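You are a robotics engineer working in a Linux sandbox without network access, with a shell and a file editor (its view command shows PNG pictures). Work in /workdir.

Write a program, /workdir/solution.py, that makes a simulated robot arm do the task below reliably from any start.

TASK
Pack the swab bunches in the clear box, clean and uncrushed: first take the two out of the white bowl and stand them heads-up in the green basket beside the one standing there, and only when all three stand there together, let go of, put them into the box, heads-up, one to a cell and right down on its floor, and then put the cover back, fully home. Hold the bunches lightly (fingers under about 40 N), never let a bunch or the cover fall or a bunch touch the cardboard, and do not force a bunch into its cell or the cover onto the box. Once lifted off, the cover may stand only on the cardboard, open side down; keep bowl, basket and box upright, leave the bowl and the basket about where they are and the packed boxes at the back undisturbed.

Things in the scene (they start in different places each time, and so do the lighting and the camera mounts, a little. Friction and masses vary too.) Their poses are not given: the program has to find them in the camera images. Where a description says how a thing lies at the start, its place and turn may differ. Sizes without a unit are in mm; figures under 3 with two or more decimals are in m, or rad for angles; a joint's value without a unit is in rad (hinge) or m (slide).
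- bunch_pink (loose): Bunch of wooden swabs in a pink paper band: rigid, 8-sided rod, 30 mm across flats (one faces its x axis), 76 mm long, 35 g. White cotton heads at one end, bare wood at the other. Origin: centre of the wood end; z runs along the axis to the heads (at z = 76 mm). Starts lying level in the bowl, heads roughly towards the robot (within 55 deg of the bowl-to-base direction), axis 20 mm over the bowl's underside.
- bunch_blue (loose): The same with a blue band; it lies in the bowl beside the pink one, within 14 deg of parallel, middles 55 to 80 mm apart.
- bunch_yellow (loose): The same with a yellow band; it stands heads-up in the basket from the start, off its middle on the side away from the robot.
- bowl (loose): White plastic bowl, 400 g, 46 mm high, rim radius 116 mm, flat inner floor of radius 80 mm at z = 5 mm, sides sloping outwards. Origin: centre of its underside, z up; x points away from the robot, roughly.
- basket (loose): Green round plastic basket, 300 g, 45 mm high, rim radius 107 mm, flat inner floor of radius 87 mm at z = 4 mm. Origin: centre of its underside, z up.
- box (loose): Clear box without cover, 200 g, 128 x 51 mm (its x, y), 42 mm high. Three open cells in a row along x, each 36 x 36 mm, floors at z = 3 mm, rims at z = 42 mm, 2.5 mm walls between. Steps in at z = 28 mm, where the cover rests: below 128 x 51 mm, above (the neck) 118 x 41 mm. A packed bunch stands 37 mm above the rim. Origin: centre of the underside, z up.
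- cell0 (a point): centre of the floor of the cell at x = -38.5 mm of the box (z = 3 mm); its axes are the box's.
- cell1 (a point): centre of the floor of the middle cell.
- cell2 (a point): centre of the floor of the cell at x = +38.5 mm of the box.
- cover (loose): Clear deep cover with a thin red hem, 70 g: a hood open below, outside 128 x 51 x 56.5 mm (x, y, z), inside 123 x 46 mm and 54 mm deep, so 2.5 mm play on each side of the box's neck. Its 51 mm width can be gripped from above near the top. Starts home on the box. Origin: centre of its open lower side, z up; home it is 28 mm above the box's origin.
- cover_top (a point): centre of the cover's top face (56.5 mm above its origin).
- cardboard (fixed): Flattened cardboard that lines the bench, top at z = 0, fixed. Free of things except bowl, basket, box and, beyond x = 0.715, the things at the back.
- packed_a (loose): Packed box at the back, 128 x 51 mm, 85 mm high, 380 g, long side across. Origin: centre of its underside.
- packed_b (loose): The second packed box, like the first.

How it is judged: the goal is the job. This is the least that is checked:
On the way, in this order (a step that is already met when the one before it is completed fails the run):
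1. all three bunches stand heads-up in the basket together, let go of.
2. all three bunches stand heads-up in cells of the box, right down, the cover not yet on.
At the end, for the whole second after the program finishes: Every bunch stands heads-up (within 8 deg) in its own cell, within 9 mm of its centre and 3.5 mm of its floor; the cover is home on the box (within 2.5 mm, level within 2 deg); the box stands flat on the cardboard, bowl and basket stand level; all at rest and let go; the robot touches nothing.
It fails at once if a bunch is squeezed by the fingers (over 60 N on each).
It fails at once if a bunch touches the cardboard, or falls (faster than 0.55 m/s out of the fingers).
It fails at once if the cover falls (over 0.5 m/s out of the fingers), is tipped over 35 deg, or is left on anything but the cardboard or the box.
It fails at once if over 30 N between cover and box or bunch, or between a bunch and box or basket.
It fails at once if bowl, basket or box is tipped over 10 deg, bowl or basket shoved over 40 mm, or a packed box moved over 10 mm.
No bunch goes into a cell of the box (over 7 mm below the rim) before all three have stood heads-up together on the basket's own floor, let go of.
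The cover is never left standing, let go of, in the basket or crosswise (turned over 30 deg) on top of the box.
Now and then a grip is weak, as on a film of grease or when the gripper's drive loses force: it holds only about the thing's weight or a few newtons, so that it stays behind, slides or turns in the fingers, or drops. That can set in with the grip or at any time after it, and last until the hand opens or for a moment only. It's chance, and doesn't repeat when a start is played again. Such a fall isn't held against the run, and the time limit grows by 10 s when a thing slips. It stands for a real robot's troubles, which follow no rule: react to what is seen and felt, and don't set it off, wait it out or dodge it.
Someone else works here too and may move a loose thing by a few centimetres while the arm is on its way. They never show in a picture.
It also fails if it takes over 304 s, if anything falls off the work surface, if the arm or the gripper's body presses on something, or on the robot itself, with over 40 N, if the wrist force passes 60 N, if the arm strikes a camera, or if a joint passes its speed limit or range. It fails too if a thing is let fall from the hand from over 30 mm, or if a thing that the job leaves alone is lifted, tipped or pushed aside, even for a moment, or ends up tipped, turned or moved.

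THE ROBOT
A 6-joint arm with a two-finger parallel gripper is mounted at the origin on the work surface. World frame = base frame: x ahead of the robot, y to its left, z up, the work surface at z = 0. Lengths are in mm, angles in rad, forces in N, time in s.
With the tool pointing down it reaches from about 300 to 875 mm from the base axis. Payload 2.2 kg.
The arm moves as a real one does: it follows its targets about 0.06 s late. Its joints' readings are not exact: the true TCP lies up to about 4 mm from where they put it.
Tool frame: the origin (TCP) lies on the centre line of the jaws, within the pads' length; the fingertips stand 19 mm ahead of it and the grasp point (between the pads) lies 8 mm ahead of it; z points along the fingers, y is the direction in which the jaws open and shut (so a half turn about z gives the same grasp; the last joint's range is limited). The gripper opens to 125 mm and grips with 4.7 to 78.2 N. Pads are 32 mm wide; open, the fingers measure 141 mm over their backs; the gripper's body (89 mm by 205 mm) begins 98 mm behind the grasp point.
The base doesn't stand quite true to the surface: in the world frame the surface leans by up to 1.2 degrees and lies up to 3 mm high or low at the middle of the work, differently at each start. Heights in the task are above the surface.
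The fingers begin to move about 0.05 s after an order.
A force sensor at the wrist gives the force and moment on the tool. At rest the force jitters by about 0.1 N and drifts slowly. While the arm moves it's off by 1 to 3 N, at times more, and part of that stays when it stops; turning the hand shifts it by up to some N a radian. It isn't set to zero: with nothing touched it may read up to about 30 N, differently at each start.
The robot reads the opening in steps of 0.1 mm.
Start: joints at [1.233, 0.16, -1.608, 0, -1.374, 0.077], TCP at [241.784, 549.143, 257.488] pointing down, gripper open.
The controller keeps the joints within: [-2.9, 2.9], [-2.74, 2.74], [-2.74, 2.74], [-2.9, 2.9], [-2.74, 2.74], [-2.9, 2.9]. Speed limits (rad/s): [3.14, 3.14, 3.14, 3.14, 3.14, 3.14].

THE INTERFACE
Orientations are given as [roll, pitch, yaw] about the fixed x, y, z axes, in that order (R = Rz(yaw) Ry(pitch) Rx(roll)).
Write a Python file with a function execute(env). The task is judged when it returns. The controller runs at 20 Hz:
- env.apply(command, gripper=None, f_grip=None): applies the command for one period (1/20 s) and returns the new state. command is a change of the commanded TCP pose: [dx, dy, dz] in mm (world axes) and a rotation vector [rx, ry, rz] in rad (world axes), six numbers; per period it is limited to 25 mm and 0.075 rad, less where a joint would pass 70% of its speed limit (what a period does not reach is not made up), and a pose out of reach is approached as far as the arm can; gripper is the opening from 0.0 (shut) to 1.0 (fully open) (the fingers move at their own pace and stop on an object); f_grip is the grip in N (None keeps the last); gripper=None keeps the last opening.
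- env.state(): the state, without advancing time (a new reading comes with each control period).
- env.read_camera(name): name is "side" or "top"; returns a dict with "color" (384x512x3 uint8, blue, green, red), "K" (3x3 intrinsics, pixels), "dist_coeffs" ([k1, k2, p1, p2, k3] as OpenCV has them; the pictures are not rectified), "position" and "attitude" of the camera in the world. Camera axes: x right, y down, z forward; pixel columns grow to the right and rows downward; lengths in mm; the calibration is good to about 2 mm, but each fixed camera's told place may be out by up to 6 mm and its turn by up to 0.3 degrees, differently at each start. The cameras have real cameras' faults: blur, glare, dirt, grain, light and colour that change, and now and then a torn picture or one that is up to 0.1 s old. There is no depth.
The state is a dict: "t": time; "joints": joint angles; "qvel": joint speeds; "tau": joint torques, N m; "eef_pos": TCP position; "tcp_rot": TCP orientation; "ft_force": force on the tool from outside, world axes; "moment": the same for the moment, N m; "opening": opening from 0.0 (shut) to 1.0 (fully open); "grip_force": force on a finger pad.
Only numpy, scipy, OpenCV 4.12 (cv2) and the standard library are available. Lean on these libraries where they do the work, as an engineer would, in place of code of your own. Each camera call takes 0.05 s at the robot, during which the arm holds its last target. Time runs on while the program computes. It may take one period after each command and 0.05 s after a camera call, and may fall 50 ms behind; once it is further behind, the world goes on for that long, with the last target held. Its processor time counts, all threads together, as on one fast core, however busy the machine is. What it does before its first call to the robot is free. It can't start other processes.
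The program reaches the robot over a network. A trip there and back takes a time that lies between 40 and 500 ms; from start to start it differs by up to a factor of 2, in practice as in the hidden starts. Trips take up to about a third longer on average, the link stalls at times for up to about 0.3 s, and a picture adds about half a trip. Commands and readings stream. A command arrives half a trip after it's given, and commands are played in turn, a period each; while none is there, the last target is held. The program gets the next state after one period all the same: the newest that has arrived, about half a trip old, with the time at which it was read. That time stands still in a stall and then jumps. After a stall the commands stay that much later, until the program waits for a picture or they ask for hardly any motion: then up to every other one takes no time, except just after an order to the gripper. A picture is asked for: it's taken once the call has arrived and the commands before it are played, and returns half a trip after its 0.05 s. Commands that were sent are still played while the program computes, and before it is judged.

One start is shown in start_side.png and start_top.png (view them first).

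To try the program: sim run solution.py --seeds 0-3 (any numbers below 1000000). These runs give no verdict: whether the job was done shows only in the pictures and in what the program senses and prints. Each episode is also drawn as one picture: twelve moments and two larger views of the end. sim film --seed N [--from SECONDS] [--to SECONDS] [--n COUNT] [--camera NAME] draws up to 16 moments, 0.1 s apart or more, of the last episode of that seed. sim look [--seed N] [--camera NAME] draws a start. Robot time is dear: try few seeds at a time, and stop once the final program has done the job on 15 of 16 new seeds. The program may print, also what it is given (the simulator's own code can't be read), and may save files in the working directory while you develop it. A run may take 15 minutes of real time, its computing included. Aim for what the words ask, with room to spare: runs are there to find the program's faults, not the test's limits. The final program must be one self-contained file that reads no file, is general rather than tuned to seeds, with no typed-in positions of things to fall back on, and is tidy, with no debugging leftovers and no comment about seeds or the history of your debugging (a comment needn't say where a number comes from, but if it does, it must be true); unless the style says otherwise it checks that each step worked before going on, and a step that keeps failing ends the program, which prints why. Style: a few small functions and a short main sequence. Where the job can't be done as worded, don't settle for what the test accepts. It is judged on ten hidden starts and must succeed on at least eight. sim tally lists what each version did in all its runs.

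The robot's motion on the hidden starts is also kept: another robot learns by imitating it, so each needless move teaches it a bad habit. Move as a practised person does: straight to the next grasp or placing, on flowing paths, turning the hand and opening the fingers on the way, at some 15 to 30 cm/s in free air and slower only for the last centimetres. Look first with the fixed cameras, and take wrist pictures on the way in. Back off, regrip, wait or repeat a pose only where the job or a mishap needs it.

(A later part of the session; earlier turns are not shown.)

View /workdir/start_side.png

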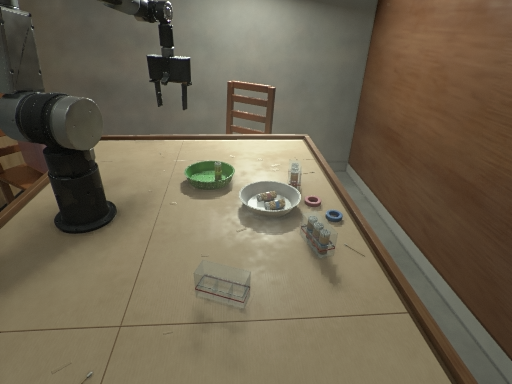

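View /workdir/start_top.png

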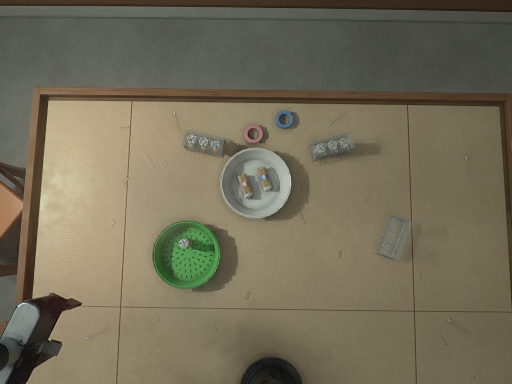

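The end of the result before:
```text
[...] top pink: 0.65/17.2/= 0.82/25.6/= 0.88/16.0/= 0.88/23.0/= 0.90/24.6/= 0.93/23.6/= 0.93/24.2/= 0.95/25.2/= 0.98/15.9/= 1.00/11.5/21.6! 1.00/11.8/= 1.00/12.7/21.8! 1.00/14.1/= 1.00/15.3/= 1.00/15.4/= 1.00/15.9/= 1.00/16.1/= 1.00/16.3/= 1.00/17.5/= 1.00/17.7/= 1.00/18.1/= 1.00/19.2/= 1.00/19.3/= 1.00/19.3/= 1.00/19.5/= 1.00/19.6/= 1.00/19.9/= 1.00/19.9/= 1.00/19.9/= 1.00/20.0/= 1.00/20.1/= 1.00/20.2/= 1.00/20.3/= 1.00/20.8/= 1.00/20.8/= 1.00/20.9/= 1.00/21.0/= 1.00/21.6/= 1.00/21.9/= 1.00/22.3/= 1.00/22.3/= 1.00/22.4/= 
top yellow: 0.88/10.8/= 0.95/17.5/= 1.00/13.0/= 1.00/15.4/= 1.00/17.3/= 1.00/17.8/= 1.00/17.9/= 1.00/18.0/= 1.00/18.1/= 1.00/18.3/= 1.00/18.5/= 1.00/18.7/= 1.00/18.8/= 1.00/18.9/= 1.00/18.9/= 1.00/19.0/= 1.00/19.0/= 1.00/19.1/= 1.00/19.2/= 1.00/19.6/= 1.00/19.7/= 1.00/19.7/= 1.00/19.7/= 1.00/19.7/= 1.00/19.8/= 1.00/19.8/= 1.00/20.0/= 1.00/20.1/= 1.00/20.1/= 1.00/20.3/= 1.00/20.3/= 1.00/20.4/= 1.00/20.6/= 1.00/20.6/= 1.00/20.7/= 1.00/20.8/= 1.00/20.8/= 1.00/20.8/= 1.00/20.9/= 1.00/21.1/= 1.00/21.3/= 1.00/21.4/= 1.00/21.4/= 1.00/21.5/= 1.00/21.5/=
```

```bash
cd /workdir; python3 - <<'E'
from ed import edit
s=open('solution.py').read()
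def between(a,b): i=s.index(a); return s[i:s.index(b,i)]
edit((between("    def ground(","    def clear_for"),'''    def ground(self, view, thing, pose):
        """The colour against which a view shows a thing; seen from the side the cardboard shines."""
        if thing not in self.bunches:
            return 0
        under, _, colour = self.support(pose)
        return colour * 1.5 if view.name == "side" and under is not self.basket else colour

'''),("self.ground(thing, poses[0])","self.ground(view, thing, poses[0])"),("self.ground(thing, pose), 2)","self.ground(view, thing, pose), 2)"),("self.ground(thing, thing.pose)","self.ground(view, thing, thing.pose)"),("self.ground(thing, hand)","self.ground(view, thing, hand)"))
E
cat > t9.py <<'E'
from snap import *
import sys
res=[]
S.Scene.note=lambda s,sc,b:res.append((sc,b))
for s in map(int,sys.argv[1:]):
  for t,make in looks(s):
    sc,cams,things,f=make()
    if not(sc.held and f):continue
    print(s,int(t),sc.held.name,len(cams),end=': ')
    for dz,turn in((0,0),(12,0),(0,.3),(0,-.3),(6,.6)) if len(cams)==2 else((0,0),(8,0),(16,0),(0,.12),(10,-.15)):
        sc,cams,things,f=make();true=sc.in_hand.copy();g=true+S.UP*dz;sc.in_hand=np.r_[S.moved(S.placed([0,0,0,0,turn]),g[:3]),0,g[4]+turn]
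        sc.see_held(views(sc,cams));e=(sc.in_hand-true)[[0,2,4]]*[1,1,57]
        print('%4.1f/%4.1f'%(res[-1][0][0],res[-1][0].max()),'[%5.1f %5.1f %4.0f]'%tuple(e),end=' |')
    print()
E
OMP_NUM_THREADS=1 python3 t9.py 6 7 8 9 10; python3 - <<'E'
import sys;sys.path.insert(0,'/workdir')
import pickle,cv2,numpy as np
_,log,pics=pickle.load(open('/workdir/runs/s7.pkl','rb'))
cv2.imwrite('/workdir/m_a.png',np.hstack([p[1]['color'] for p in pics if 56<p[2]['t']<60 and p[0]=='side']))
E
```

View /workdir/m_a.png

```text
6 8 pink 2: 21.1/21.1 [  2.5   2.5    0] |15.9/20.3 [  3.0   2.2    0] | 9.2/19.4 [  2.4   2.1    1] | 8.7/18.3 [  3.3   2.5   -1] |-1.6/12.5 [ -0.9   8.4   -5] |
6 18 blue 2: 20.2/21.1 [  2.8  -1.6   -0] | 2.4/19.1 [  3.1  -2.1   -0] | 7.1/19.6 [  1.5  -4.4    4] |15.1/20.0 [  2.4  -1.9   -5] | 2.7/19.6 [  2.4  -1.9   -5] |
6 35 pink 1:  8.9/ 8.9 [ -0.8   2.2   -0] | 6.3/ 9.1 [ -1.2   2.8   -1] | 1.4/ 8.9 [ -1.4   2.4   -1] | 8.9/ 8.9 [ -2.1   2.3    4] | 4.3/ 9.2 [ -1.4   2.4   -1] |
6 45 yellow 1: 11.1/11.3 [ -0.1   0.9   -1] | 7.3/11.1 [ -0.3  -0.3    5] | 1.8/11.3 [ -0.6   0.8    2] |11.2/11.2 [ -1.1   1.2    3] | 4.5/11.0 [ -0.7   0.7    3] |
6 55 blue 1: 16.1/16.2 [  0.0   0.5    1] | 9.9/16.1 [  0.1   0.2    3] |-2.6/16.0 [  0.1   0.4    1] |16.1/16.1 [ -0.4   0.6    2] | 5.2/16.2 [  0.1   0.4    1] |
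6 64 cover 1: 24.8/24.8 [ -0.9   0.6   -0] |17.0/24.9 [ -1.0   0.7   -0] | 2.9/24.6 [ -1.1   0.9   -1] |16.3/23.9 [ -1.1   0.6   -0] |13.5/24.8 [ -1.1   0.9   -1] |
7 8 pink 2: 14.7/15.0 [ -1.0  -0.7    2] | 6.4/13.4 [ -0.9  -1.2    1] | 8.6/14.2 [ -1.7  -0.7    2] |10.1/13.9 [ -0.5  -0.6    0] |-0.4/13.5 [ -0.4  -0.7    0] |
7 23 blue 2: 14.6/14.6 [  3.2  -1.5   -1] | 0.4/14.3 [  3.7  -1.5   -1] | 4.6/12.2 [  3.6  -0.9   -3] | 9.3/15.0 [  3.7  -1.4   -2] |-0.3/14.3 [  3.7  -1.4   -2] |
7 44 pink 1:  9.7/ 9.7 [  1.0   1.8   -1] | 5.1/ 9.2 [  1.3   2.2   -1] | 0.7/ 9.2 [  0.9   1.6   -1] | 9.1/ 9.6 [  0.7   1.6    1] | 3.3/ 9.4 [  0.9   1.6   -1] |
7 56 yellow 1:  6.6/ 6.6 [  0.8   3.0   -0] | 5.1/ 6.7 [  0.8   4.4    0] | 2.8/ 6.7 [  1.0   3.0   -0] | 5.7/ 6.0 [  0.5   2.9    3] | 3.4/ 6.7 [  1.0   3.0   -0] |
7 59 yellow 1:  7.1/ 7.8 [ -0.6  -0.8    0] | 1.6/ 7.7 [ -0.9  -2.7   -0] | 1.2/ 7.8 [ -0.8  -1.7    0] | 6.6/ 7.4 [ -0.5  -1.0    2] | 0.6/ 7.7 [ -1.0  -4.3   -0] |
7 72 blue 1: 10.7/10.7 [  1.7   2.8   -0] | 6.0/10.6 [  1.9   3.1    1] |-0.5/10.1 [  1.8   2.7   -0] | 9.9/10.0 [  1.3   2.8    4] | 2.6/10.4 [  1.8   2.7   -0] |
7 81 cover 1: 26.7/26.7 [  0.8   0.3    0] | 9.9/26.3 [  0.8   0.7   -0] |-0.7/25.7 [  1.0   0.0    0] |14.7/26.5 [  1.4   0.4   -0] | 7.1/25.1 [  1.0   0.0    0] |
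8 8 pink 2: 13.4/13.4 [ -0.3   3.9   -1] | 8.6/13.3 [ -6.7   8.0   -1] | 8.4/12.3 [  2.0   3.8   -6] |10.3/13.5 [ -3.5   5.6   -3] |-0.8/13.4 [ -5.3   6.7   -1] |
8 19 blue 2: 24.3/26.6 [  1.0  -4.0    0] |-1.4/27.0 [  1.0  -4.2   -0] | 9.8/26.1 [  0.9  -4.1   -0] |13.1/24.7 [  0.1  -5.1    2] |-1.1/24.8 [  0.4  -5.0    2] |
8 37 pink 1:  6.8/ 6.8 [ -0.7   0.4   -1] | 4.0/ 6.5 [ -0.7   0.4   -1] | 1.1/ 6.0 [ -0.7   0.4   -1] | 6.9/ 6.9 [ -0.7   0.2    1] | 2.6/ 6.1 [ -0.7   0.4   -1] |
8 48 yellow 1: 10.0/10.0 [ -0.1   0.8   -1] | 5.3/10.1 [  0.1   0.7   -0] | 2.9/10.4 [  0.0   0.7   -0] | 9.4/10.6 [  0.1   0.6    2] | 4.2/10.1 [  0.0   0.7   -0] |
8 59 blue 1: 14.0/14.0 [  0.9   0.0    2] | 5.6/13.8 [  0.9  -0.2    2] |-1.7/14.0 [  1.0  -0.1    2] |13.3/14.0 [  0.4  -0.2    4] | 2.0/14.1 [  1.0  -0.1    2] |
8 68 cover 1: 26.1/26.1 [ -0.0   0.1    0] |17.0/25.4 [ -0.1   0.2    0] | 2.5/25.9 [  0.1   0.1    0] |17.9/24.5 [  0.2   0.1    0] | 8.6/26.0 [  0.1   0.1    0] |
9 9 pink 2: 11.5/14.0 [ -2.0  -0.4   -1] |-0.9/13.1 [ -3.4  -6.8   16] |11.1/13.7 [ -0.7  -0.2    9] | 7.6/14.1 [ -4.6  -4.4   11] | 3.2/13.8 [ -3.3  -3.7    8] |
9 21 blue 2: 23.1/23.1 [  0.6   0.2   -0] | 3.0/22.1 [  0.7   0.2   -0] |11.0/22.0 [  0.6   0.2    0] |15.7/21.6 [  0.9   0.2   -0] | 0.7/20.4 [  0.7   0.2   -0] |
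9 42 blue 1: 15.2/15.2 [ -0.5   0.0    1] | 8.8/15.4 [ -0.5  -0.2    1] | 0.4/15.0 [ -0.6  -0.1    1] |15.2/15.6 [ -1.0   0.0    2] | 4.1/15.0 [ -0.6  -0.1    1] |
9 55 yellow 1:  8.4/ 8.4 [ -0.1  -0.8    0] | 4.5/ 8.0 [  0.1  -1.0    1] | 2.3/ 7.9 [ -0.1  -0.9    1] | 8.3/ 8.4 [ -0.4  -1.0    1] | 2.4/ 7.9 [ -0.1  -0.9    1] |
9 68 pink 1:  8.2/ 8.2 [ -0.5  -0.6    1] | 3.9/ 7.8 [ -0.6  -0.7    1] | 0.2/ 7.7 [ -0.6  -0.6    1] | 7.9/ 8.3 [ -1.1  -0.6    0] | 1.8/ 8.3 [ -0.6  -0.6    1] |
9 76 cover 1: 28.2/28.2 [ -0.8  -0.0    0] |13.2/28.0 [ -0.7   0.0    0] |-0.8/28.5 [ -0.9  -0.0    0] |18.3/27.0 [ -0.6   0.0    0] | 9.9/28.5 [ -0.9  -0.0    0] |
10 8 pink 2: 16.2/16.2 [  2.0   3.9    2] |13.1/16.3 [  2.5   3.7    2] | 5.1/ 9.1 [  2.0  -0.3    8] |10.0/15.0 [  1.8   8.4   -6] | 2.4/ 8.4 [ -1.3   2.8    7] |
10 19 blue 2: 26.8/27.5 [  2.5  -1.8   -2] | 3.8/24.1 [  2.8  -2.5   -3] |12.0/25.9 [  3.3  -1.0   -9] |23.4/27.6 [  3.2  -0.0  -10] |-3.5/25.8 [  2.8  -1.3   -5] |
10 35 pink 1:  6.1/ 6.1 [ -0.5  -0.3   -0] | 2.9/ 6.7 [ -0.6  -0.9   -1] |-0.4/ 6.8 [ -0.6  -0.6   -1] | 5.7/ 6.0 [ -0.9  -0.3    2] | 0.3/ 7.0 [ -0.8  -0.6   -1] |
10 45 yellow 1:  5.8/ 5.8 [ -0.3   2.0    0] | 4.6/ 5.7 [ -0.4   4.9    0] | 2.6/ 5.1 [ -0.3   2.0    0] | 5.9/ 6.3 [ -0.3   2.3    2] | 2.6/ 4.4 [ -0.3   2.1    1] |
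10 54 blue 1: 12.5/12.5 [  0.1  -0.2   -1] | 5.6/12.6 [  0.1  -0.5   -1] |-0.5/12.5 [  0.1  -0.4   -1] |11.9/12.1 [ -0.5  -0.4    3] | 1.8/12.6 [  0.1  -0.4   -1] |
10 63 cover 1: 13.5/13.5 [ -0.6  -0.4    1] | 6.8/12.4 [ -0.7  -0.1    1] | 0.1/12.4 [ -0.6  -0.7    0] | 6.3/11.9 [ -0.6  -0.5    0] | 4.6/12.8 [ -0.6  -0.7    0] |
```

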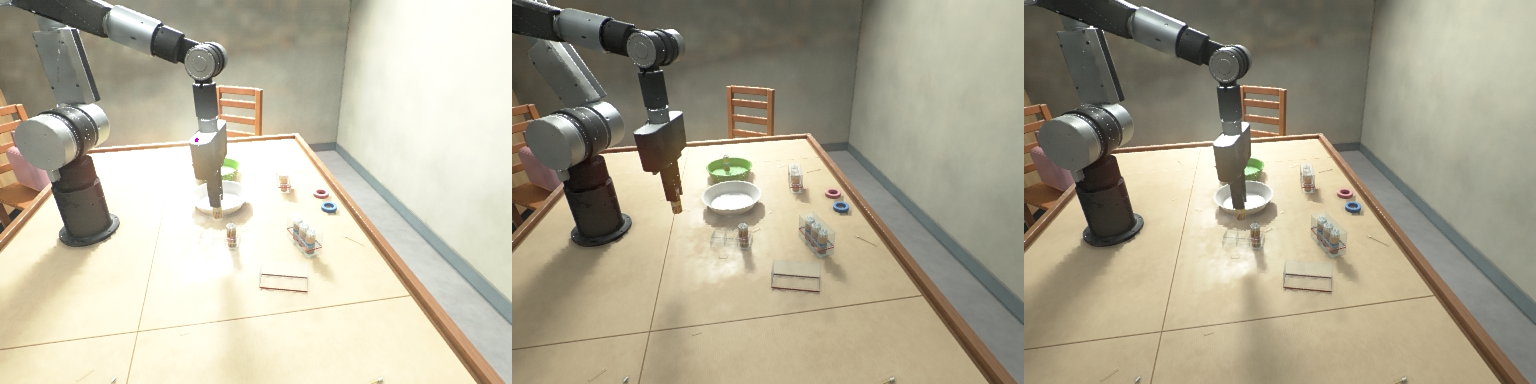

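```bash
cd /workdir; cp solution.py v1.py; python3 - <<'E'
s=open('solution.py').read()
head=s[:s.index("class Thing:")]
head=head.replace("        return now, spread\n","")
a=head.index("FAST, NEAR, FEEL");b=head.index("class Mishap")
head=head[:a]+'''SENSOR_HEIGHT = 255.0  # of the force sensor above the grasp point

FAST, NEAR, FEEL = 270.0, 110.0, 9.0  # mm/s: in free air, close to things, feeling for contact
FIRM, LIGHT = 15.0, 8.0  # N: for carrying, and for setting down, so that a thing slides before it is forced
CLEAR_Z = 135.0  # grasp point height at which the empty hand clears everything
CARRY_Z = 155.0  # the same with a bunch hanging from it

BOWL_FLOOR, BASKET_FLOOR, CELL_FLOOR, CELL_RIM, SHOULDER = 5.0, 4.0, 3.0, 42.0, 28.0
BUNCH_WIDTH, HALF_BUNCH, CELL_PITCH, COVER_WIDTH = 30.0, 38.0, 38.5, 51.0
BACK_X = 715.0  # the packed boxes stand beyond this
MIDDLE = np.array([540.0, 0, 0, 0, 0])  # of the work area, which is searched as a whole
UP = np.array([0, 0, 1.0, 0, 0])

FAINT, CLEAR_MATCH = 7.0, 12.0  # match scores: nothing to be seen, and surely something
MAX_FAILURES, MAX_STEPS = 5, 40


'''+head[b:]
head=head.replace("FULL_OPENING = 125.0\n\nSENSOR","FULL_OPENING = 125.0\nSENSOR")
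head=head.replace('''def wrap(angle''','''def backed_off(pose, length):
    """A hand pose drawn back along its fingers."""
    return compose(pose, [0, 0, length, 0, 0])


def fan(pose, spread, step):
    """A pose at a range of yaws."""
    count = round(spread / step)
    return [pose + [0, 0, 0, turn, 0] for turn in np.arange(-count, count + 1) * step]


def wrap(angle''')
head=head.replace('''def bunch_shape(colour):''','''def heads_layer(places):
    """The cotton heads of packed bunches at these places along a box."""
    return ((35, 30, 25), *[lid(circle(15, 8) + [x, 0], CELL_FLOOR + 2 * HALF_BUNCH) for x in places])


def bunch_shape(colour):''').replace('''                   ((35, 30, 25), *[lid(circle(15, 8) + [x, 0], 79) for x in (-CELL_PITCH, 0, CELL_PITCH)]))''','''                   heads_layer((-CELL_PITCH, 0, CELL_PITCH)))''')
head=head.replace('''the gripper's body, its wrist, the finger carriers''','''the gripper's body, its bulge, its neck, the finger carriers''')
tail='''class Thing:
    """An object with its believed pose and the sightings behind that belief."""

    def __init__(self, name, shape, pose=MIDDLE):
        self.name, self.shape, self.doubted = name, shape, False
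        self.put(pose)

    def put(self, pose):
        self.pose, self.sightings = np.array(pose, float), []

    def solid(self):
        return moved(placed(self.pose), self.shape.points)

    def is_round(self):
        """Whether it looks the same at any yaw: a dish or a standing bunch."""
        return self.shape in (BOWL, BASKET) or self.name in BUNCHES and abs(self.pose[4]) < 0.5

    def merge(self):
        """Set the pose from the sightings, the newer ones counting for more."""
        if self.sightings:
            weights = [np.linalg.inv(seen.cov) * 0.75**age for age, seen in enumerate(self.sightings[::-1])]
            total = sum(weight @ np.r_[seen.xy(), seen.yaw] for weight, seen in zip(weights, self.sightings[::-1]))
            self.pose[[0, 1, 3]] = np.linalg.solve(sum(weights), total)

    def gap(self, points):
        """How far points keep from the upright cylinder or box around it."""
        to_local = np.linalg.inv(placed(self.pose * [1, 1, 0, 1, 0]))
        local, extent = moved(to_local, points), np.abs(moved(to_local, self.solid())).max(0)
        if self.is_round():
            return np.maximum(np.hypot(local[..., 0], local[..., 1]) - extent[0], local[..., 2] - extent[2])
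        return (np.abs(local) - extent).max(-1)


# ------------------------------------------------------------------------------------------- robot

class Robot:
    """Smooth, watchful moves of the arm and the gripper."""

    def __init__(self, env):
        self.env, self.state, self.calibration = env, env.state(), Calibration()
        self.joints, self.turn = START_JOINTS, np.array([START_JOINTS[0] - START_JOINTS[5], 0])
        self.opening, self.force = FULL_OPENING, LIGHT
        self.held_width = self.last_held_at = None

    def pose(self):
        """The commanded pose of the hand."""
        return np.r_[self.calibration.hand(self.joints)[:3, 3], self.turn]

    def hand(self):
        """The measured transform of the hand."""
        return self.calibration.hand(self.state["joints"])

    def width(self):
        return self.state["opening"] * FULL_OPENING

    def has_lost_hold(self):
        return self.held_width is not None and self.width() < self.held_width - 5

    def solids(self):
        """Convex solids around the arm and the hand; the last two are the fingers."""
        ends = forward(self.state["joints"])[1][0]
        ball = np.r_[wall(circle(1, 8), -0.4, 0.4).reshape(-1, 3)[::2], [[0, 0, 1], [0, 0, -1]]]
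        arm = [np.r_[ends[i] + start * ball, ends[i + 1] + end * ball]
               for i, (start, end) in enumerate(((130, 90), (70, 50), (62, 52)))]
        hand = self.hand()
        return arm + [moved(hand, block) for block in hand_blocks(self.width())]

    def picture(self, name):
        view = View(name, self.env.read_camera(name), self.calibration)
        self.state = self.env.state()
        return view

    def send(self, row=None):
        """Play one period of a path (six joints, yaw, pitch), or hold still for one."""
        row = np.r_[self.joints, self.turn] if row is None else row
        old, new = forward([self.joints, row[:6]])[0]
        command = np.r_[new[:3, 3] - old[:3, 3], Rotation.from_matrix(new[:3, :3] @ old[:3, :3].T).as_rotvec()]
        self.state = self.env.apply(command, self.opening / FULL_OPENING, self.force)
        self.joints, self.turn = row[:6], row[6:]
        if not self.has_lost_hold():
            self.last_held_at = self.state["joints"]

    def follow(self, row):
        """Play one period, and brake if what is held has been lost."""
        step = row - np.r_[self.joints, self.turn]
        self.send(row)
        if self.has_lost_hold():
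            for share in (0.75, 0.5, 0.25):
                self.send(np.r_[self.joints, self.turn] + share * step)
            raise Mishap("it slipped out of the fingers")

    def plan(self, legs):
        """A path with rounded corners, a row for each period, along legs of (hand pose, speed)."""
        poses, speeds = [self.pose()], []
        for pose, speed in legs:
            count = 1 + int(np.abs((pose - poses[-1]) * [1, 1, 1, 200, 200]).max() / 15)
            poses += list(np.linspace(poses[-1], pose, count + 1)[1:])
            speeds += [speed] * count
        poses = np.array(poses)
        joints = np.r_[[self.joints], self.calibration.joints_for(poses[1:])]
        steps, joint_steps = np.diff(poses, axis=0), np.abs(np.diff(joints, axis=0)).max(1)
        if not (np.abs(joints) < JOINT_RANGE - 0.03).all() or joint_steps.max() > 1:
            raise Mishap("the way there is out of reach")
        times = np.max([np.linalg.norm(steps[:, :3], axis=1) / speeds, np.linalg.norm(steps[:, 3:], axis=1) / 1.25,
                        joint_steps / 1.4], axis=0)
        times = np.r_[0, np.cumsum(times + 1e-6)]
        ticks = np.arange(-3, times[-1] / PERIOD + 5) * PERIOD
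        path = np.array([np.interp(ticks, times, column) for column in np.c_[joints, poses[:, 3:]].T]).T
        return convolve1d(path, np.hanning(11) / np.hanning(11).sum(), axis=0, mode="nearest")

    def move(self, *legs, opening=None):
        """Follow the legs, and set a new opening half way."""
        path = self.plan(legs)
        for i, row in enumerate(path):
            if opening is not None and i == len(path) // 2:
                self.opening = opening
            self.follow(row)

    def travel(self, goal, height, opening=None):
        """Draw clear, then go up, over at no less than `height`, and down to a pose in one movement."""
        start, legs = self.pose(), []
        if start[2] < 100:
            start = start + 25 * UP if self.held_width else backed_off(start, 25) + 8 * UP
            legs = [(start, NEAR)]
        self.move(*legs, (at_height(start, max(start[2], height)), FAST), (at_height(goal, max(goal[2], height)), FAST),
                  (goal, FAST), opening=opening)

    def lower(self, *legs, feel=()):
        """Follow the legs down until something is touched, and say whether it was.

        Within each (top, bottom) range of heights in `feel` the command stays so little ahead of the
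        arm that the delay of the link cannot build up much force.
        """
        path, rest, i = self.plan(legs), self.state["ft_force"][2], 0
        heights = [self.calibration.hand(row[:6])[2, 3] for row in path]
        for _ in range(len(path) + 200):
            z, here = self.hand()[2, 3], np.r_[self.joints, self.turn]
            top = max([top for top, bottom in feel if z > bottom], default=-np.inf)
            if self.state["ft_force"][2] - rest > (3 if z < top + 1 else 5):
                touch = np.r_[self.state["joints"], self.turn]
                for row in np.linspace(here, touch, 2 + int(abs(z - self.pose()[2]) / 12))[1:]:
                    self.send(row)
                return True
            if i == len(path) and z < heights[-1] + 1:
                break
            if i < len(path) and (heights[i] > min(z, top) - 2.5 or z < self.pose()[2] + 1):
                if i > 0 and heights[i] < heights[i - 1] - 0.5:
                    self.force = LIGHT
                self.follow(path[i])
                i += 1
            else:
                self.follow(here)
        return False

    def wait_for(self, condition, periods=40):
        for _ in range(periods):
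            if condition():
                return True
            self.send()
        return False

    def grip(self, width):
        """Close on something of the given width; if the grip has no force, let go and close once more."""
        for _ in range(2):
            self.opening, self.force = 0.0, FIRM
            closed = self.wait_for(lambda: self.width() < width + 4)
            firm = self.wait_for(lambda: self.state["grip_force"] > 0.7 * FIRM, 10)
            if not closed or self.width() < width - 3:
                break
            if firm:
                self.held_width = width
                return
            self.release(width + 12)
        raise Mishap(f"poor grip: {self.width():.0f} mm, {self.state['grip_force']:.0f} N")

    def release(self, opening):
        self.opening, self.held_width = opening, None
        self.wait_for(lambda: self.width() > opening - 6)

    def wrench_at_rest(self):
        """The mean force and moment on the tool once the arm has settled."""
        readings = []
        for _ in range(14):
            self.send()
            readings.append(np.r_[self.state["ft_force"], self.state["moment"]])
        return np.mean(readings[-6:], axis=0)


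# ------------------------------------------------------------------------------------------- scene

class Scene:
    """What is believed about the things, and the looks that keep it true."""

    def __init__(self, robot):
        self.robot, self.calibration = robot, robot.calibration
        self.basket, self.bowl = Thing("basket", BASKET), Thing("bowl", BOWL)
        self.box, self.cover = Thing("box", CLOSED_BOX), Thing("cover", COVER)
        self.bunches = [Thing(name, shape) for name, shape in BUNCHES.items()]
        self.things = []  # those found so far; the cover counts as one once it has been taken off
        self.held = self.in_hand = self.taken_from = self.taken_at = self.parked_at = self.dropped = None

    def find_all(self):
        top, side = self.robot.picture("top"), self.robot.picture("side")
        for dish in (self.basket, self.bowl):
            self.find([top], dish, [MIDDLE], (260, 540), step=6)
            self.sight_near(side, dish, dish.pose, 28)
            self.align(dish)
        for _ in range(2):
            poses = fan(np.array([BACK_X + 70, 0, 0, np.pi / 2, 0]), 0.4, 0.2)
            self.find([top], Thing("packed box", PACKED_BOX), poses, (90, 450), step=5, least=0)
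        self.find([top, side], self.box, fan(MIDDLE, 1.05, 0.15), (200, 480), step=4)
        self.align(self.box)
        outwards = np.arctan2(self.bowl.pose[1], self.bowl.pose[0])
        lying = np.r_[self.bowl.pose[:2], BOWL_FLOOR + BUNCH_WIDTH / 2, outwards, -np.pi / 2]
        for bunch in self.bunches[:2]:
            self.find([top], bunch, fan(lying, 1.2, 0.2), 66)
        self.find([top], self.bunches[2], [np.r_[self.basket.pose[:2], BASKET_FLOOR + HALF_BUNCH, self.box.pose[3:]]], 75)

    def support(self, pose):
        """The thing under a place (None for the cardboard), the height of its floor, and its colour."""
        if distance(pose, self.basket.pose) < 100:
            return self.basket, BASKET_FLOOR, GREEN
        if distance(pose, self.bowl.pose) < 105:
            return self.bowl, BOWL_FLOOR, WHITE
        if self.box.gap(np.r_[pose[:2], 1]) < 0:
            return self.box, CELL_FLOOR, CARDBOARD
        return None, 0.0, CARDBOARD

    def bunches_in(self, container):
        return [bunch for bunch in self.bunches if bunch is not self.held and self.support(bunch.pose)[0] is container]

    def standing_in(self, container):
        return [bunch for bunch in self.bunches_in(container) if bunch.is_round()]

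    def cell(self, index):
        """The pose of a bunch that stands in the cell -1, 0 or 1."""
        return compose(self.box.pose, [index * CELL_PITCH, 0, CELL_FLOOR + HALF_BUNCH, 0, 0])

    def gap(self, poses, points, ignore):
        """For each pose, how far the points that move with it keep from the things."""
        transforms = placed(poses)
        points = points @ transforms[:, :3, :3].transpose(0, 2, 1) + transforms[:, None, :3, 3]
        return np.min([thing.gap(points) for thing in self.things if thing not in ignore], axis=(0, 2))

    def take(self, thing):
        """Note that a thing is in the hand, centred between the jaws."""
        hand = self.robot.pose()
        x, _, z = moved(np.linalg.inv(placed(hand)), thing.pose[:3])
        pitch = thing.pose[4] * np.sign(np.cos(thing.pose[3] - hand[3]))
        self.held, self.in_hand = thing, np.array([x, 0, z, 0, pitch - hand[4]])
        self.taken_from, self.taken_at = thing.pose.copy(), self.robot.state["joints"]

    def let_go(self, opening, z):
        """Open the hand, and note that what it held stands there with its origin at height z."""
        self.held.put(at_height(compose(self.robot.pose(), self.in_hand), z) * [1, 1, 1, 1, 0])
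        self.held = None
        self.robot.release(opening)

    # Seeing things

    def ground(self, view, thing, pose):
        """The colour against which a view shows a thing; seen from the side, pale ground shines."""
        if thing not in self.bunches:
            return 0
        under, _, colour = self.support(pose)
        return colour * 1.5 if view.name == "side" and under is not self.basket else colour

    def clear_for(self, view, thing):
        """Where a view shows a thing unspoilt by the robot and by other things."""
        others, behind = [other for other in self.things if other is not thing], []
        if thing is self.cover:
            others = [other for other in others if other.shape is PACKED_BOX]
        elif thing is self.box and self.cover is not self.held and self.cover.pose[2] > 0:
            others = [other for other in others if other is not self.cover]
        elif thing in self.bunches:
            others, eye = [other for other in others if other in self.bunches or other.shape is PACKED_BOX], view.camera()[:3, 3]
            behind = [other for other in others if view.name == "side" and distance(other.pose, eye) > distance(thing.pose, eye)]
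        clear = view.free_of(self.robot.solids() + [other.solid() for other in others if other not in behind])
        if behind:
            clear *= np.maximum(view.free_of([other.solid() for other in behind]), 1 - view.free_of([thing.solid()]))
        return clear

    def scores(self, views, thing, poses, reach, step=3.0):
        return sum(match(view, self.clear_for(view, thing), thing.shape, poses, reach,
                         self.ground(view, thing, poses[0]), step) for view in views)

    def sight(self, view, thing, pose):
        free = [0, 1] if thing.is_round() else [0, 1, 3]
        return Sighting(view, thing.shape, *fit(view, self.clear_for(view, thing), thing.shape, pose, free))

    def sight_near(self, view, thing, pose, reach):
        poses = [pose] if thing.is_round() else fan(pose, 0.08, 0.04)
        start, score = best_of(self.scores([view], thing, poses, reach, 2), poses, 2)
        if score > FAINT:
            thing.sightings.append(self.sight(view, thing, start))

    def find(self, views, thing, poses, reach, step=3.0, least=FAINT):
        """Search for a thing about the given poses, and take the best match for it."""
        pose, score = best_of(self.scores(views, thing, poses, reach, step), poses, step)
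        if score < least:
            raise Mishap(f"{thing.name} is not to be seen")
        thing.put(pose)
        for view in views:
            self.sight_near(view, thing, pose, 8)
        thing.merge()
        if thing not in self.things:
            self.things.append(thing)

    def check(self, view, thing):
        """Whether a view shows a thing "there" or "gone", or it is "hidden" or too "faint" to tell."""
        thing.merge()
        if view.share_in(self.clear_for(view, thing), thing.solid()) < 0.4:
            return "hidden"
        scores = self.scores([view], thing, [thing.pose], 54)
        unseen = thing in self.bunches and not thing.sightings
        columns = 5 if unseen else 2
        rows, middle = columns + (view.name == "side"), scores.shape[1] // 2
        pose, score = best_of(scores[:, middle - rows:middle + rows + 1, middle - columns:middle + columns + 1], [thing.pose])
        if scores.max() > max(CLEAR_MATCH, 1.25 * score + 2):
            return "gone"
        if score < FAINT:
            return "faint"
        if unseen and view.name == "top" and thing.is_round() and score < 1.5 * CLEAR_MATCH:
            if self.scores([view], thing, lying_poses(pose, pose[2] - HALF_BUNCH), 60).max() > score + 2:
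                return "gone"
        thing.sightings.append(self.sight(view, thing, pose))
        if thing is self.cover and view.name == "top" and self.parked_at is not None:
            self.centred(thing.sightings[-1], self.parked_at)
            self.parked_at = None
            self.align(thing)
        thing.merge()
        return "there"

    def confirm(self, view, things, vital=False):
        """Object if one of the things has gone. A vital one that stays faint in new pictures is doubted once."""
        for thing in things:
            verdict = self.check(view, thing)
            for _ in range(2):
                if verdict == "faint" and vital:
                    view = self.robot.picture(view.name)
                    verdict = self.check(view, thing)
            doubt = verdict == "faint" and (vital or view.name == "top") and not thing.doubted
            if verdict == "gone" or doubt:
                thing.doubted = doubt
                raise Mishap(f"{thing.name} is not where it was")

    def look(self, *cameras):
        """Take pictures with the arm at rest, and learn from the hand and from what it holds."""
        for _ in range(2):
            self.robot.send()
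        views = [self.robot.picture(name) for name in cameras]
        if self.held not in self.bunches:
            for view in views:
                self.see_fingers(view)
        if self.held:
            self.see_held(views)
        return views

    def glance(self, things):
        """Confirm things from above, without waiting for the arm."""
        if things:
            self.confirm(self.robot.picture("top"), things)

    def see_held(self, views):
        """Measure how the held thing sits in the hand, for it may have slid or swung."""
        thing, hand, free = self.held, np.r_[self.robot.hand()[:3, 3], self.robot.turn], [0, 2, 4]
        thing.put(compose(hand, self.in_hand))
        views = [view for view in views if view.share_in(self.clear_for(view, thing), thing.solid()) > 0.15]
        if not views:
            return
        slanted = abs(self.in_hand[4]) > 0.6
        turns = np.arange(-1, 8) * 0.22 * -np.sign(self.in_hand[4]) if slanted else np.arange(-2, 3) * 0.15
        guesses = [compose(np.array([0, 0, 0, 0, turn]), self.in_hand) - UP * slide
                   for slide in (0, 6, 12, 18) for turn in sorted(turns, key=abs)]
        scores = self.scores(views, thing, [compose(hand, guess) for guess in guesses], 3).max((1, 2))
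        slipped = scores.max() > (1.25 * scores[0] + 2 if slanted else 1.15 * scores[0] + 1)
        if slanted and not slipped:
            return
        guess = guesses[scores.argmax() if slipped else 0]
        info = np.diag(np.array([5, 5, 0.15] if slipped else [1.5, 3, 0.05])**-2)
        total = info @ guess[free]
        for view in views:
            pose, weight = fit(view, self.clear_for(view, thing), thing.shape, guess, free, self.robot.hand())
            weight = np.linalg.inv(2 * np.linalg.inv(weight) + np.diag([0.3, 0.5, 0.005])**2)
            info, total = info + weight, total + weight @ pose[free]
        self.in_hand[free] = np.linalg.solve(info, total)
        thing.put(compose(hand, self.in_hand))

    # Calibrating

    def see_fingers(self, view):
        """Calibrate with the fingers, if the view shows them."""
        robot, joints = self.robot, self.robot.state["joints"]
        shape, clear = finger_shape(robot.width()), view.free_of(robot.solids()[:-2])
        points, pose = moved(robot.hand(), shape.points), np.r_[robot.hand()[:3, 3], robot.turn]
        if view.share_in(clear, points[shape.points[:, 2] < 0]) < 0.45:
            return
        view = view.silhouette(points, clear)
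        start, _ = best_of(match(view, clear, shape, [pose], 15), [pose])
        seen = Sighting(view, shape, *fit(view, clear, shape, start, [0, 1]), jitter=0.35)

        def mismatch():
            x, y, z = self.calibration.hand(joints)[:3, 3]
            return view.on_level(seen.pixel, z + shape.level) - [x, y]

        self.calibration.observe(mismatch, seen.cov[:2, :2] + 0.2 * np.eye(2))

    def align(self, thing):
        """Calibrate with the latest sightings of a thing from above and from the side."""
        latest = {seen.view.name: seen for seen in thing.sightings}
        if len(latest) == 2:
            top, side = latest["top"], latest["side"]
            slack = 1.0 if thing.is_round() else 0.3
            self.calibration.observe(lambda: top.xy() - side.xy(), (top.cov + side.cov)[:2, :2] + slack * np.eye(2))
        for each in self.things:
            each.merge()

    def centred(self, seen, joints):
        """Calibrate with the sighting of a thing that is midway between the jaws at the given joints."""
        across = self.calibration.hand(joints)[:2, 1]
        self.calibration.observe(lambda: across @ (seen.xy() - self.calibration.hand(joints)[:2, 3]),
                                 across @ seen.cov[:2, :2] @ across + 0.02)

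    # Taking stock after a mishap

    def survey(self):
        """Find again, from a clear view, whatever is not where it was."""
        top, side = self.look("top", "side")
        astray = lambda thing: thing is not self.held and (thing is self.dropped or self.check(top, thing) != "there")
        for container in (self.basket, self.bowl, self.box):
            if astray(container):
                self.find_container(top, side, container)
        if self.cover in self.things and astray(self.cover):
            self.find_cover(top, side)
        missing = [bunch for bunch in self.bunches if astray(bunch)]
        self.things = [thing for thing in self.things if thing not in missing]
        for bunch in missing:
            self.find_bunch(top, bunch)
        self.dropped = None

    def find_container(self, top, side, container):
        """Find a dish or the box near where it was, and move the bunches in it along."""
        inside, before, shape = self.bunches_in(container), container.pose.copy(), container.shape
        to_local = np.linalg.inv(placed(before))
        if container is self.box and inside:
            shape = Shape(60, *box_layers(), heads_layer([moved(to_local, bunch.pose[:3])[0] for bunch in inside]))
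        others = [other.solid() for other in self.things if other is not container and other not in inside]
        poses = [before] if container.is_round() else fan(before, 0.5, 0.1)
        pose, _ = best_of(match(top, top.free_of(self.robot.solids() + others), shape, poses, 75), poses)
        for bunch in inside:
            turn = pose[3] - before[3]
            bunch.put(np.r_[moved(placed(pose) @ to_local, bunch.pose[:3]), bunch.pose[3] + turn, bunch.pose[4]])
        self.find([top, side], container, [pose] if container.is_round() else fan(pose, 0.1, 0.05), 9, least=0)

    def find_cover(self, top, side):
        """The cover stands on the cardboard, or rests on the box or on the bunches in it."""
        results = []
        for around, z, reach in ((self.cover, 0, 120), (self.box, SHOULDER, 6), (self.box, CELL_RIM, 30),
                                 (self.box, CELL_FLOOR + 2 * HALF_BUNCH, 45)):
            poses = fan(at_height(around.pose, z), 0.6, 0.1)
            results.append(best_of(self.scores([top, side], self.cover, poses, reach), poses))
        self.find([top, side], self.cover, [max(results, key=lambda result: result[1])[0]], 3, least=CLEAR_MATCH)

    def find_bunch(self, top, bunch):
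        """A bunch lies or stands in a dish, or about where it was last."""
        results, clear = [], self.clear_for(top, bunch)
        for around, reach, ground in ((self.basket, 84, GREEN), (self.bowl, 84, WHITE), (bunch, 210, CARDBOARD)):
            for poses in (lying_poses(around.pose, 3), [np.r_[around.pose[:2], 3 + HALF_BUNCH, bunch.pose[3], 0]]):
                scores = match(top, clear, bunch.shape, poses, reach, ground)
                for k in range(len(poses)):
                    pose, score = best_of(scores[k:k + 1], poses[k:])
                    if np.array_equal(self.support(pose)[2], ground):
                        results.append((pose, score))
        pose, _ = max(results, key=lambda result: result[1])
        under, floor, _ = self.support(pose)
        z = floor + HALF_BUNCH if pose[4] == 0 else (CELL_RIM if under is self.box else floor) + BUNCH_WIDTH / 2
        self.find([top], bunch, [at_height(pose, z)], 12)


def lying_poses(place, floor):
    """A bunch lying at a place, in all directions."""
    return [np.r_[place[:2], floor + BUNCH_WIDTH / 2, yaw, -np.pi / 2] for yaw in np.radians(np.arange(-180, 180, 15))]


# ---------------------------------------------------------------------------------------- planning

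def edge_points(blocks):
    """Points along the edges and diagonals of the hand's blocks."""
    return np.concatenate([np.linspace(block, np.roll(block, step, 0), 6).reshape(-1, 3)
                           for block in blocks for step in (1, 2)])


def comfortable(robot, *pose_sets):
    """Joint vectors for the first set of poses, and whether all sets keep off limits and singularities."""
    joints = robot.calibration.joints_for(np.concatenate(pose_sets)).reshape(len(pose_sets), -1, 6)
    elbow, wrist = joints[..., 2], joints[..., 4]
    good = (np.abs(joints) < JOINT_RANGE - 0.12).all(-1) & (elbow < -0.55) & (wrist < -0.22) & (wrist > -2.1)
    return joints[0], good.all(0)


def lying_grasp(scene, bunch):
    """A grasp of a lying bunch near its heads, leaning over them as far as the arm allows, and its opening.

    The quarter turn that stands the bunch up then leaves the hand leaning the other way, above the basket's rim.
    """
    point, yaw = moved(placed(bunch.pose), [0, 0, 15]) + [0, 0, 7], bunch.pose[3]
    grasps = np.array([np.r_[point, turn] for lean in np.radians(np.arange(33, 14, -3))
                       for turn in ([wrap(yaw), -lean], [wrap(yaw + np.pi), lean])])
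    joints, good = comfortable(scene.robot, grasps, np.array([backed_off(grasp, 60) for grasp in grasps]))
    room = scene.gap(grasps, edge_points(hand_blocks(BUNCH_WIDTH)), (bunch, scene.support(bunch.pose)[0]))
    good &= np.abs(joints[:, 5]) < 2.5
    if not good.any():
        raise Mishap(f"{bunch.name} is out of reach")
    best = np.where(good, np.minimum(room, 3), -np.inf).argmax()
    return grasps[best], BUNCH_WIDTH + np.clip(room[best] + 2, 10, 20)


def standing_yaw(scene, bunch):
    """The yaw nearest to the box's that puts the pads on the flats of a standing bunch and has room."""
    nearest = scene.box.pose[3] + wrap(bunch.pose[3] - scene.box.pose[3], np.pi / 4)
    grasps = np.array([np.r_[bunch.pose[:2], bunch.pose[2] + 21, nearest + k * np.pi / 4, 0] for k in (0, 1, -1, 2)])
    room = scene.gap(grasps, edge_points(hand_blocks(56)[-2:]), (bunch, scene.support(bunch.pose)[0]))
    return grasps[np.minimum(room, 4).argmax(), 3]


def basket_place(scene):
    """The hand pose that stands the held bunch in the basket, clear of the others and with little travel."""
    robot, basket, others = scene.robot, scene.basket.pose, scene.bunches_in(scene.basket)
    spots = basket[:2] + circle(48, 12)
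    room = np.array([min([distance(spot, other.pose) for other in others] + [72]) for spot in spots])
    yaws = np.arctan2(basket[1], basket[0]) + np.arange(-2.2, 2.3, 0.2)
    offsets = [hand_for(np.array([0, 0, BASKET_FLOOR + HALF_BUNCH, yaw, 0]), scene.in_hand) for yaw in yaws]
    spots = np.repeat(spots[room > room.max() - 8], len(yaws), axis=0)
    hands = np.pad(spots, ((0, 0), (0, 3))) + np.resize(offsets, (len(spots), 5))
    joints, good = comfortable(robot, hands * [1, 1, 0, 1, 1] + CARRY_Z * UP, hands)
    gap = scene.gap(hands, edge_points(hand_blocks(52)), (scene.held, scene.basket))
    in_line = sum(np.abs(spots[:, 0] - other.pose[0]) < 28 for other in others)  # as the side camera sees them
    cost = np.abs(joints - robot.joints).max(1) + 0.15 * np.maximum(18 - gap, 0) + 0.3 * in_line
    good &= (gap > -3) & (np.abs(hands[:, 4]) < 1.35)
    if not good.any():
        raise Mishap("there is no way to stand it in the basket")
    return hands[np.where(good, cost, np.inf).argmin()]


def parking_place(scene):
    """Free cardboard near the box where the cover does not hide it from the side camera."""
    box = scene.box.pose
    places = np.array([box + [dx, dy, 0, 0, 0] for dx in (-165, 165) for dy in np.arange(-300, 100, 20)])
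    gap = scene.gap(places, edge_points([wall(rectangle(128, 94), 0, 1)[:, ::3].reshape(-1, 3)]), (scene.cover, scene.box))
    cramped = np.maximum(45 - gap, 0) + np.abs(places[:, 0] - np.clip(places[:, 0], 330, BACK_X - 90))
    return places[(np.abs(places[:, 1] - box[1]) + 10 * cramped).argmin()]


# ------------------------------------------------------------------------------------------- steps

def pick_lying(scene, bunch):
    robot = scene.robot
    grasp, opening = lying_grasp(scene, bunch)
    robot.travel(backed_off(grasp, 60), CLEAR_Z, opening)
    top, _ = scene.look("top", "side")
    scene.confirm(top, [bunch], vital=True)
    scene.confirm(top, scene.standing_in(scene.basket))
    grasp, _ = lying_grasp(scene, bunch)
    slow = 4 if bunch in scene.bunches_in(scene.bowl) else 36  # a dropped bunch may lie against something
    legs = (backed_off(grasp, 38), NEAR), (backed_off(grasp, slow), NEAR), (grasp, 20)
    if robot.lower(*legs, feel=[(grasp[2] + slow - 2, 0)]):
        if robot.pose()[2] > grasp[2] + 8:
            raise Mishap(f"the fingers met something on the way to {bunch.name}")
        robot.move((robot.pose() + 2 * UP, NEAR))
    robot.grip(BUNCH_WIDTH)
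    scene.take(bunch)


def stand_in_basket(scene):
    robot = scene.robot
    robot.travel(at_height(basket_place(scene), CARRY_Z), CLEAR_Z)
    top, side = scene.look("top", "side")
    scene.confirm(side, [scene.basket])
    scene.confirm(top, [scene.basket] + scene.standing_in(scene.basket))
    hand = basket_place(scene)
    legs = ((at_height(hand, CARRY_Z - 15), 1.5 * NEAR), (hand + 35 * UP, 1.5 * NEAR), (hand + 6 * UP, NEAR),
            (hand - 7 * UP, FEEL))
    if robot.lower(*legs, feel=[(hand[2] + 6, 0)]) and robot.pose()[2] > hand[2] + 25:
        raise Mishap("the bunch met something on its way down")
    scene.let_go(52, BASKET_FLOOR + HALF_BUNCH)


def grip_from_above(scene, thing, height, width, also=(), yaw=None):
    """Grip a standing thing `height` above its origin, after a last look at it and at the things in `also`."""
    robot = scene.robot
    grasp = lambda: np.r_[thing.pose[:2], thing.pose[2] + height, thing.pose[3] if yaw is None else yaw, 0]
    robot.travel(grasp() + 55 * UP, CLEAR_Z, opening=width + 26)
    side, = scene.look("side")
    scene.confirm(side, [thing], vital=True)
    scene.confirm(side, also)
    if robot.lower((grasp() + 35 * UP, NEAR), (grasp(), NEAR)):
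        raise Mishap(f"the fingers met something on the way to {thing.name}")
    robot.grip(width)


def pick_standing(scene, bunch):
    parked = [scene.cover] if scene.cover in scene.things else []
    unseen = [other for other in scene.standing_in(scene.basket) if other is not bunch and not other.sightings]
    grip_from_above(scene, bunch, 21, BUNCH_WIDTH, unseen + parked, standing_yaw(scene, bunch))
    scene.take(bunch)
    scene.glance([scene.box] + parked + scene.standing_in(scene.box))


def pick_cover(scene):
    robot, box, cover = scene.robot, scene.box, scene.cover
    if cover in scene.things:
        grip_from_above(scene, cover, 43, COVER_WIDTH)
    else:
        grip_from_above(scene, box, 43 + SHOULDER, COVER_WIDTH)
        side, = scene.look("side")
        seen = scene.sight(side, box, box.pose)
        scene.centred(seen, robot.state["joints"])
        scene.align(box)
        cover.put(np.r_[seen.xy(), SHOULDER, robot.turn])
        box.shape = OPEN_BOX
        scene.things.append(cover)
    scene.take(cover)


def park_cover(scene):
    robot, start, hand = scene.robot, scene.robot.pose(), hand_for(parking_place(scene), scene.in_hand)
    over = max(hand[2] + 80, min(start[2] + 50, 180))
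    touched = robot.lower((start + 15 * UP, NEAR), (at_height(start, over), FAST), (at_height(hand, over), FAST),
                          (hand + 30 * UP, FAST), (hand + 5 * UP, NEAR), (hand - 8 * UP, FEEL), feel=[(hand[2] + 5, 0)])
    if touched and robot.pose()[2] > hand[2] + 28:
        raise Mishap("the cover met something on its way down")
    if touched and scene.taken_from[2] == SHOULDER:
        height = lambda joints: scene.calibration.hand(joints)[2, 3]
        scene.calibration.observe(lambda: height(scene.taken_at) - height(robot.joints) - SHOULDER, 0.7**2)
    scene.parked_at = robot.joints
    scene.let_go(COVER_WIDTH + 26, 0)
    scene.glance(scene.standing_in(scene.basket))


def side_of_touch(scene):
    """Lean lightly on what stopped the held thing, lift off, and tell from the moment on which side that was."""
    robot = scene.robot
    robot.force = FIRM
    robot.move((robot.pose() - 0.9 * UP, FEEL))
    pressed = robot.wrench_at_rest()
    robot.move((robot.pose() + 5 * UP, 20))
    force, moment = np.split(pressed - robot.wrench_at_rest(), 2)
    bottom = compose(scene.in_hand, scene.held.shape.points[:, 2].min() * UP)
    lever = moved(placed(robot.pose() * [0, 0, 0, 1, 1]), bottom[:3] - [0, 0, SENSOR_HEIGHT])
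    offset = (1000 * np.array([-moment[1], moment[0]]) + lever[2] * force[:2]) / max(force[2], 1) - lever[:2]
    return offset / np.linalg.norm(offset)


def insert(scene, goal, depth):
    """Carry the held thing over the box and lower it to goal(), which lies `depth` below the rim."""
    robot = scene.robot
    hover = hand_for(goal(), scene.in_hand) + (depth + 62) * UP
    robot.travel(hover, hover[2])
    side, = scene.look("side")
    scene.confirm(side, [scene.box], vital=True)
    scene.confirm(side, scene.standing_in(scene.box))
    nudge = np.zeros(5)
    for _ in range(6):
        hand = hand_for(goal(), scene.in_hand) + nudge
        rim = hand + depth * UP
        legs = ((at_height(rim, min(robot.pose()[2], rim[2] + 48)), NEAR), (rim + 4 * UP, NEAR), (rim - 4 * UP, FEEL),
                (hand + 3 * UP, 70), (hand - 6 * UP, FEEL))
        touched = robot.lower(*legs, feel=[(rim[2] + 4, rim[2] - 1), (hand[2] + 3, 0)])
        if not touched or robot.pose()[2] < hand[2] + 0.55 * depth:
            return
        if robot.pose()[2] > rim[2] + 20:
            break
        # A bunch must move away from the wall it rests on; the cover must move out over it.
        nudge[:2] += side_of_touch(scene) * (1.8 if scene.held is scene.cover else -2.2)
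    raise Mishap(f"{scene.held.name} does not go in")


def put_in_cell(scene):
    packed = scene.standing_in(scene.box)
    index = max((1, 0, -1), key=lambda i: min([distance(scene.cell(i), bunch.pose) for bunch in packed] + [25]))
    insert(scene, lambda: scene.cell(index), CELL_RIM - CELL_FLOOR)
    scene.let_go(50, CELL_FLOOR + HALF_BUNCH)
    scene.glance(scene.standing_in(scene.basket))


def put_cover_on(scene):
    robot = scene.robot
    insert(scene, lambda: at_height(scene.box.pose, SHOULDER), CELL_RIM - SHOULDER)
    scene.let_go(COVER_WIDTH + 26, SHOULDER)
    robot.move((robot.pose() + 25 * UP, NEAR), (robot.pose() + 75 * UP, FAST))


def cover_is_home(scene):
    """Measure from the side how high and how level the cover's hem sits on the box."""
    side, box, cover = scene.robot.picture("side"), scene.box, scene.cover
    heights = np.arange(SHOULDER, 85, 4)
    scores = [scene.scores([side], cover, [at_height(box.pose, z)], 3).max() for z in heights]
    pose, _ = fit(side, scene.clear_for(side, cover), COVER, heights[np.argmax(scores)] * UP, [0, 2, 4], placed(box.pose))
    cover.put(compose(box.pose, pose * [1, 1, 1, 1, 0]))
    return pose[2] < SHOULDER + 4 and abs(pose[4]) < 0.06 and abs(pose[0]) < 6


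def recover(scene):
    """After a mishap, withdraw to where the arm hides nothing and take stock."""
    robot = scene.robot
    if robot.has_lost_hold():
        lost, scene.held = scene.held, None
        where, start = (scene.calibration.hand(joints)[:3, 3] for joints in (robot.last_held_at, scene.taken_at))
        robot.release(robot.held_width + 22)
        if distance(where, start) < 8 and where[2] < start[2] + 30:  # it stayed behind: simply try again
            lost.put(scene.taken_from)
            return
        lost.put(np.r_[where[:2], 0, robot.turn[0], 0])
        scene.dropped = lost
    elif not scene.held and robot.opening == 0:
        robot.release(max(robot.width() + 22, 50))
    pose = robot.pose()
    robot.travel(np.r_[300, pose[1], 200, pose[3:] if scene.held else (np.clip(pose[3], -1.5, 1.5), 0)], CARRY_Z + 20)
    scene.survey()


def next_step(scene):
    """The step that the state of things calls for, with its arguments, or None when the job is done."""
    held, cover = scene.held, scene.cover
    standing, packed = scene.standing_in(scene.basket), scene.standing_in(scene.box)
    strays = [bunch for bunch in scene.bunches if bunch not in standing + packed and bunch is not held]
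    box_is_open = cover in scene.things and cover.pose[2] == 0
    if held is cover:
        return (put_cover_on if len(packed) == 3 else park_cover,)
    if held:
        return (put_in_cell if box_is_open and abs(scene.in_hand[4]) < 0.6 else stand_in_basket,)
    if strays:
        stray = min(strays, key=lambda bunch: distance(bunch.pose, scene.robot.pose()))
        return pick_standing if stray.is_round() else pick_lying, stray
    if standing and box_is_open:
        return pick_standing, min(standing, key=lambda bunch: bunch.pose[1])
    if standing or box_is_open or not cover_is_home(scene):
        return (pick_cover,)
    return None


def first_look(robot):
    """The scene as the fixed cameras show it; poor pictures are taken again."""
    for _ in range(MAX_FAILURES):
        robot.calibration = Calibration()
        scene = Scene(robot)
        try:
            scene.find_all()
            return scene
        except Mishap as mishap:
            print(f"first look: {mishap}")
    return None


def execute(env):
    scene = first_look(Robot(env))
    if scene is None:
        return print("Stopped: the things cannot be found.")
    failures, troubled = Counter(), False
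    for _ in range(MAX_STEPS):
        step = (recover,) if troubled else next_step(scene)
        if step is None:
            return print("Done: the bunches are packed and the cover is home.")
        action, *arguments = step
        try:
            action(scene, *arguments)
            troubled = False
        except Mishap as mishap:
            print(f"{env.state()['t']:.0f} s, {action.__name__}: {mishap}")
            failures[action] += 1
            if failures[action] == MAX_FAILURES:
                return print(f"Stopped: {action.__name__} keeps failing.")
            troubled = True
    print("Stopped: the job makes no headway.")
'''
open('solution.py','w').write(head.replace("import copy\n","import copy\nfrom collections import Counter\n")+tail)

s=open('dev.py').read()
a=s.index("    wrapf(S.Calibration,'observe'");b=s.index("    wrapf(S.Scene,'see_held'")
s=s[:a]+'''    f=getattr(S.Calibration.observe,'orig',S.Calibration.observe)
    def obs(c,m,cov):
        a=np.atleast_1d(m());f(c,m,cov);P('    observe',a,'->',np.atleast_1d(m()))
    obs.orig=f;S.Calibration.observe=obs
    last=[]
    wrapf(S,'best_of',lambda r,t,sc,*a:last.append(round(float(r[1]),1)))
    def sc(): x=list(last);last.clear();return x[-4:]
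    wrapf(S.Scene,'find',lambda r,t,s,v,th,*a,**k:P('  find',th.name,th.pose,sc(),'%dms'%(t*1e3)))
    wrapf(S.Scene,'check',lambda r,t,s,v,th:P('  check',v.name,th.name,r,th.pose*[1,1,1,57.3,57.3],sc()[-1:],'%dms'%(t*1e3)))
    wrapf(S,'side_of_touch',lambda r,t,s:P('  !! side_of_touch',r))
'''+s[b:]
a=s.index("    def note(");b=s.index("import io")
s=s[:a]+s[b:]
s=s.replace('''    def look(s,cams,things,fingers=False):
        b=io.BytesIO();Pk(b).dump((s,cams,things,fingers));snaps.append((b.getvalue(),len(env.pics)));return f(s,cams,things,fingers)''','''    def look(s,*cams):
        b=io.BytesIO();Pk(b).dump((s,cams,[],True));snaps.append((b.getvalue(),len(env.pics)));return f(s,*cams)''')
open('dev.py','w').write(s)
E
cat > t10.py <<'E'
# offline: does the hover check notice things that were moved?
from snap import *
import collections,sys
rng=np.random.default_rng(0);R=collections.defaultdict(collections.Counter)
def fix(sc):
    sc.parked_at=sc.dropped=None
    for t in sc.things+[sc.cover]: t.doubted=False
for s in map(int,sys.argv[1:]):
  for t,make in looks(s):
    sc,cams,things,f=make();fix(sc)
    if not f: continue
    hand=sc.robot.pose()
    for trial in range(7):
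        sc,cams,_,f=make();fix(sc);V=views(sc,cams)
        for v in V:
            if sc.held not in sc.bunches: sc.see_fingers(v)
        for th in sc.things: th.merge()
        if len(cams)==2 and sc.held: kind='basket';mv=[sc.basket]+sc.standing_in(sc.basket);checks=[(V[1],sc.basket)]+[(V[0],x) for x in mv]
        elif len(cams)==2: b=min(sc.bunches,key=lambda b:S.distance(b.pose,hand));kind='lying';mv=[b];checks=[(V[0],b)]
        elif sc.held: mv=[sc.box]+sc.standing_in(sc.box);kind='box%d'%(len(mv)-1);checks=[(V[0],x) for x in mv]
        else: b=min([x for x in sc.things if x is not sc.basket],key=lambda b:S.distance(b.pose,hand));kind='pick_'+('bunch' if b in sc.bunches else b.name);mv=[b];checks=[(V[0],b)]
        if trial:
            a=rng.uniform(0,6.28);d=rng.uniform(18,45)*np.array([np.cos(a),np.sin(a),0,0,0]);turn=rng.uniform(-.2,.2)*(trial%2)
            c=mv[0].pose.copy();T=S.placed(c*[1,1,0,0,0]+d+[0,0,0,turn,0])@S.placed(-c*[1,1,0,0,0])
            for x in mv: x.put(np.r_[S.moved(T,x.pose[:3]),x.pose[3]+turn,x.pose[4]]);x.sightings=[S.Sighting(V[0],x.shape,x.pose,np.eye(3)*10)]
        r=[sc.check(v,x) for v,x in checks]
        res='gone' if 'gone' in r else r[0]
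        R[kind,'moved' if trial else 'still'][res]+=1
        if (trial and res in('there','hidden')) or (not trial and res!='there'): print(s,int(t),kind,trial,r,d[:2] if trial else '')
for k in sorted(R): print(k,dict(R[k]))
E
OMP_NUM_THREADS=1 python3 t10.py 6 7 8 9 10
```

```text
7 56 box1 0 ['faint', 'there'] 
9 3 lying 3 ['hidden'] [-41.6  16.8]
10 54 box2 5 ['there', 'faint', 'there'] [-9.8 15.5]
('basket', 'moved') {'gone': 60}
('basket', 'still') {'there': 10}
('box0', 'moved') {'gone': 30}
('box0', 'still') {'there': 5}
('box1', 'moved') {'gone': 36}
('box1', 'still') {'there': 5, 'faint': 1}
('box2', 'moved') {'gone': 29, 'there': 1}
('box2', 'still') {'there': 5}
('box3', 'moved') {'gone': 29, 'faint': 1}
('box3', 'still') {'there': 5}
('lying', 'moved') {'gone': 65, 'hidden': 1}
('lying', 'still') {'there': 11}
('pick_box', 'moved') {'gone': 60}
('pick_box', 'still') {'there': 10}
('pick_bunch', 'moved') {'faint': 2, 'gone': 88}
('pick_bunch', 'still') {'there': 15}
('pick_cover', 'moved') {'gone': 30}
('pick_cover', 'still') {'there': 5}
```

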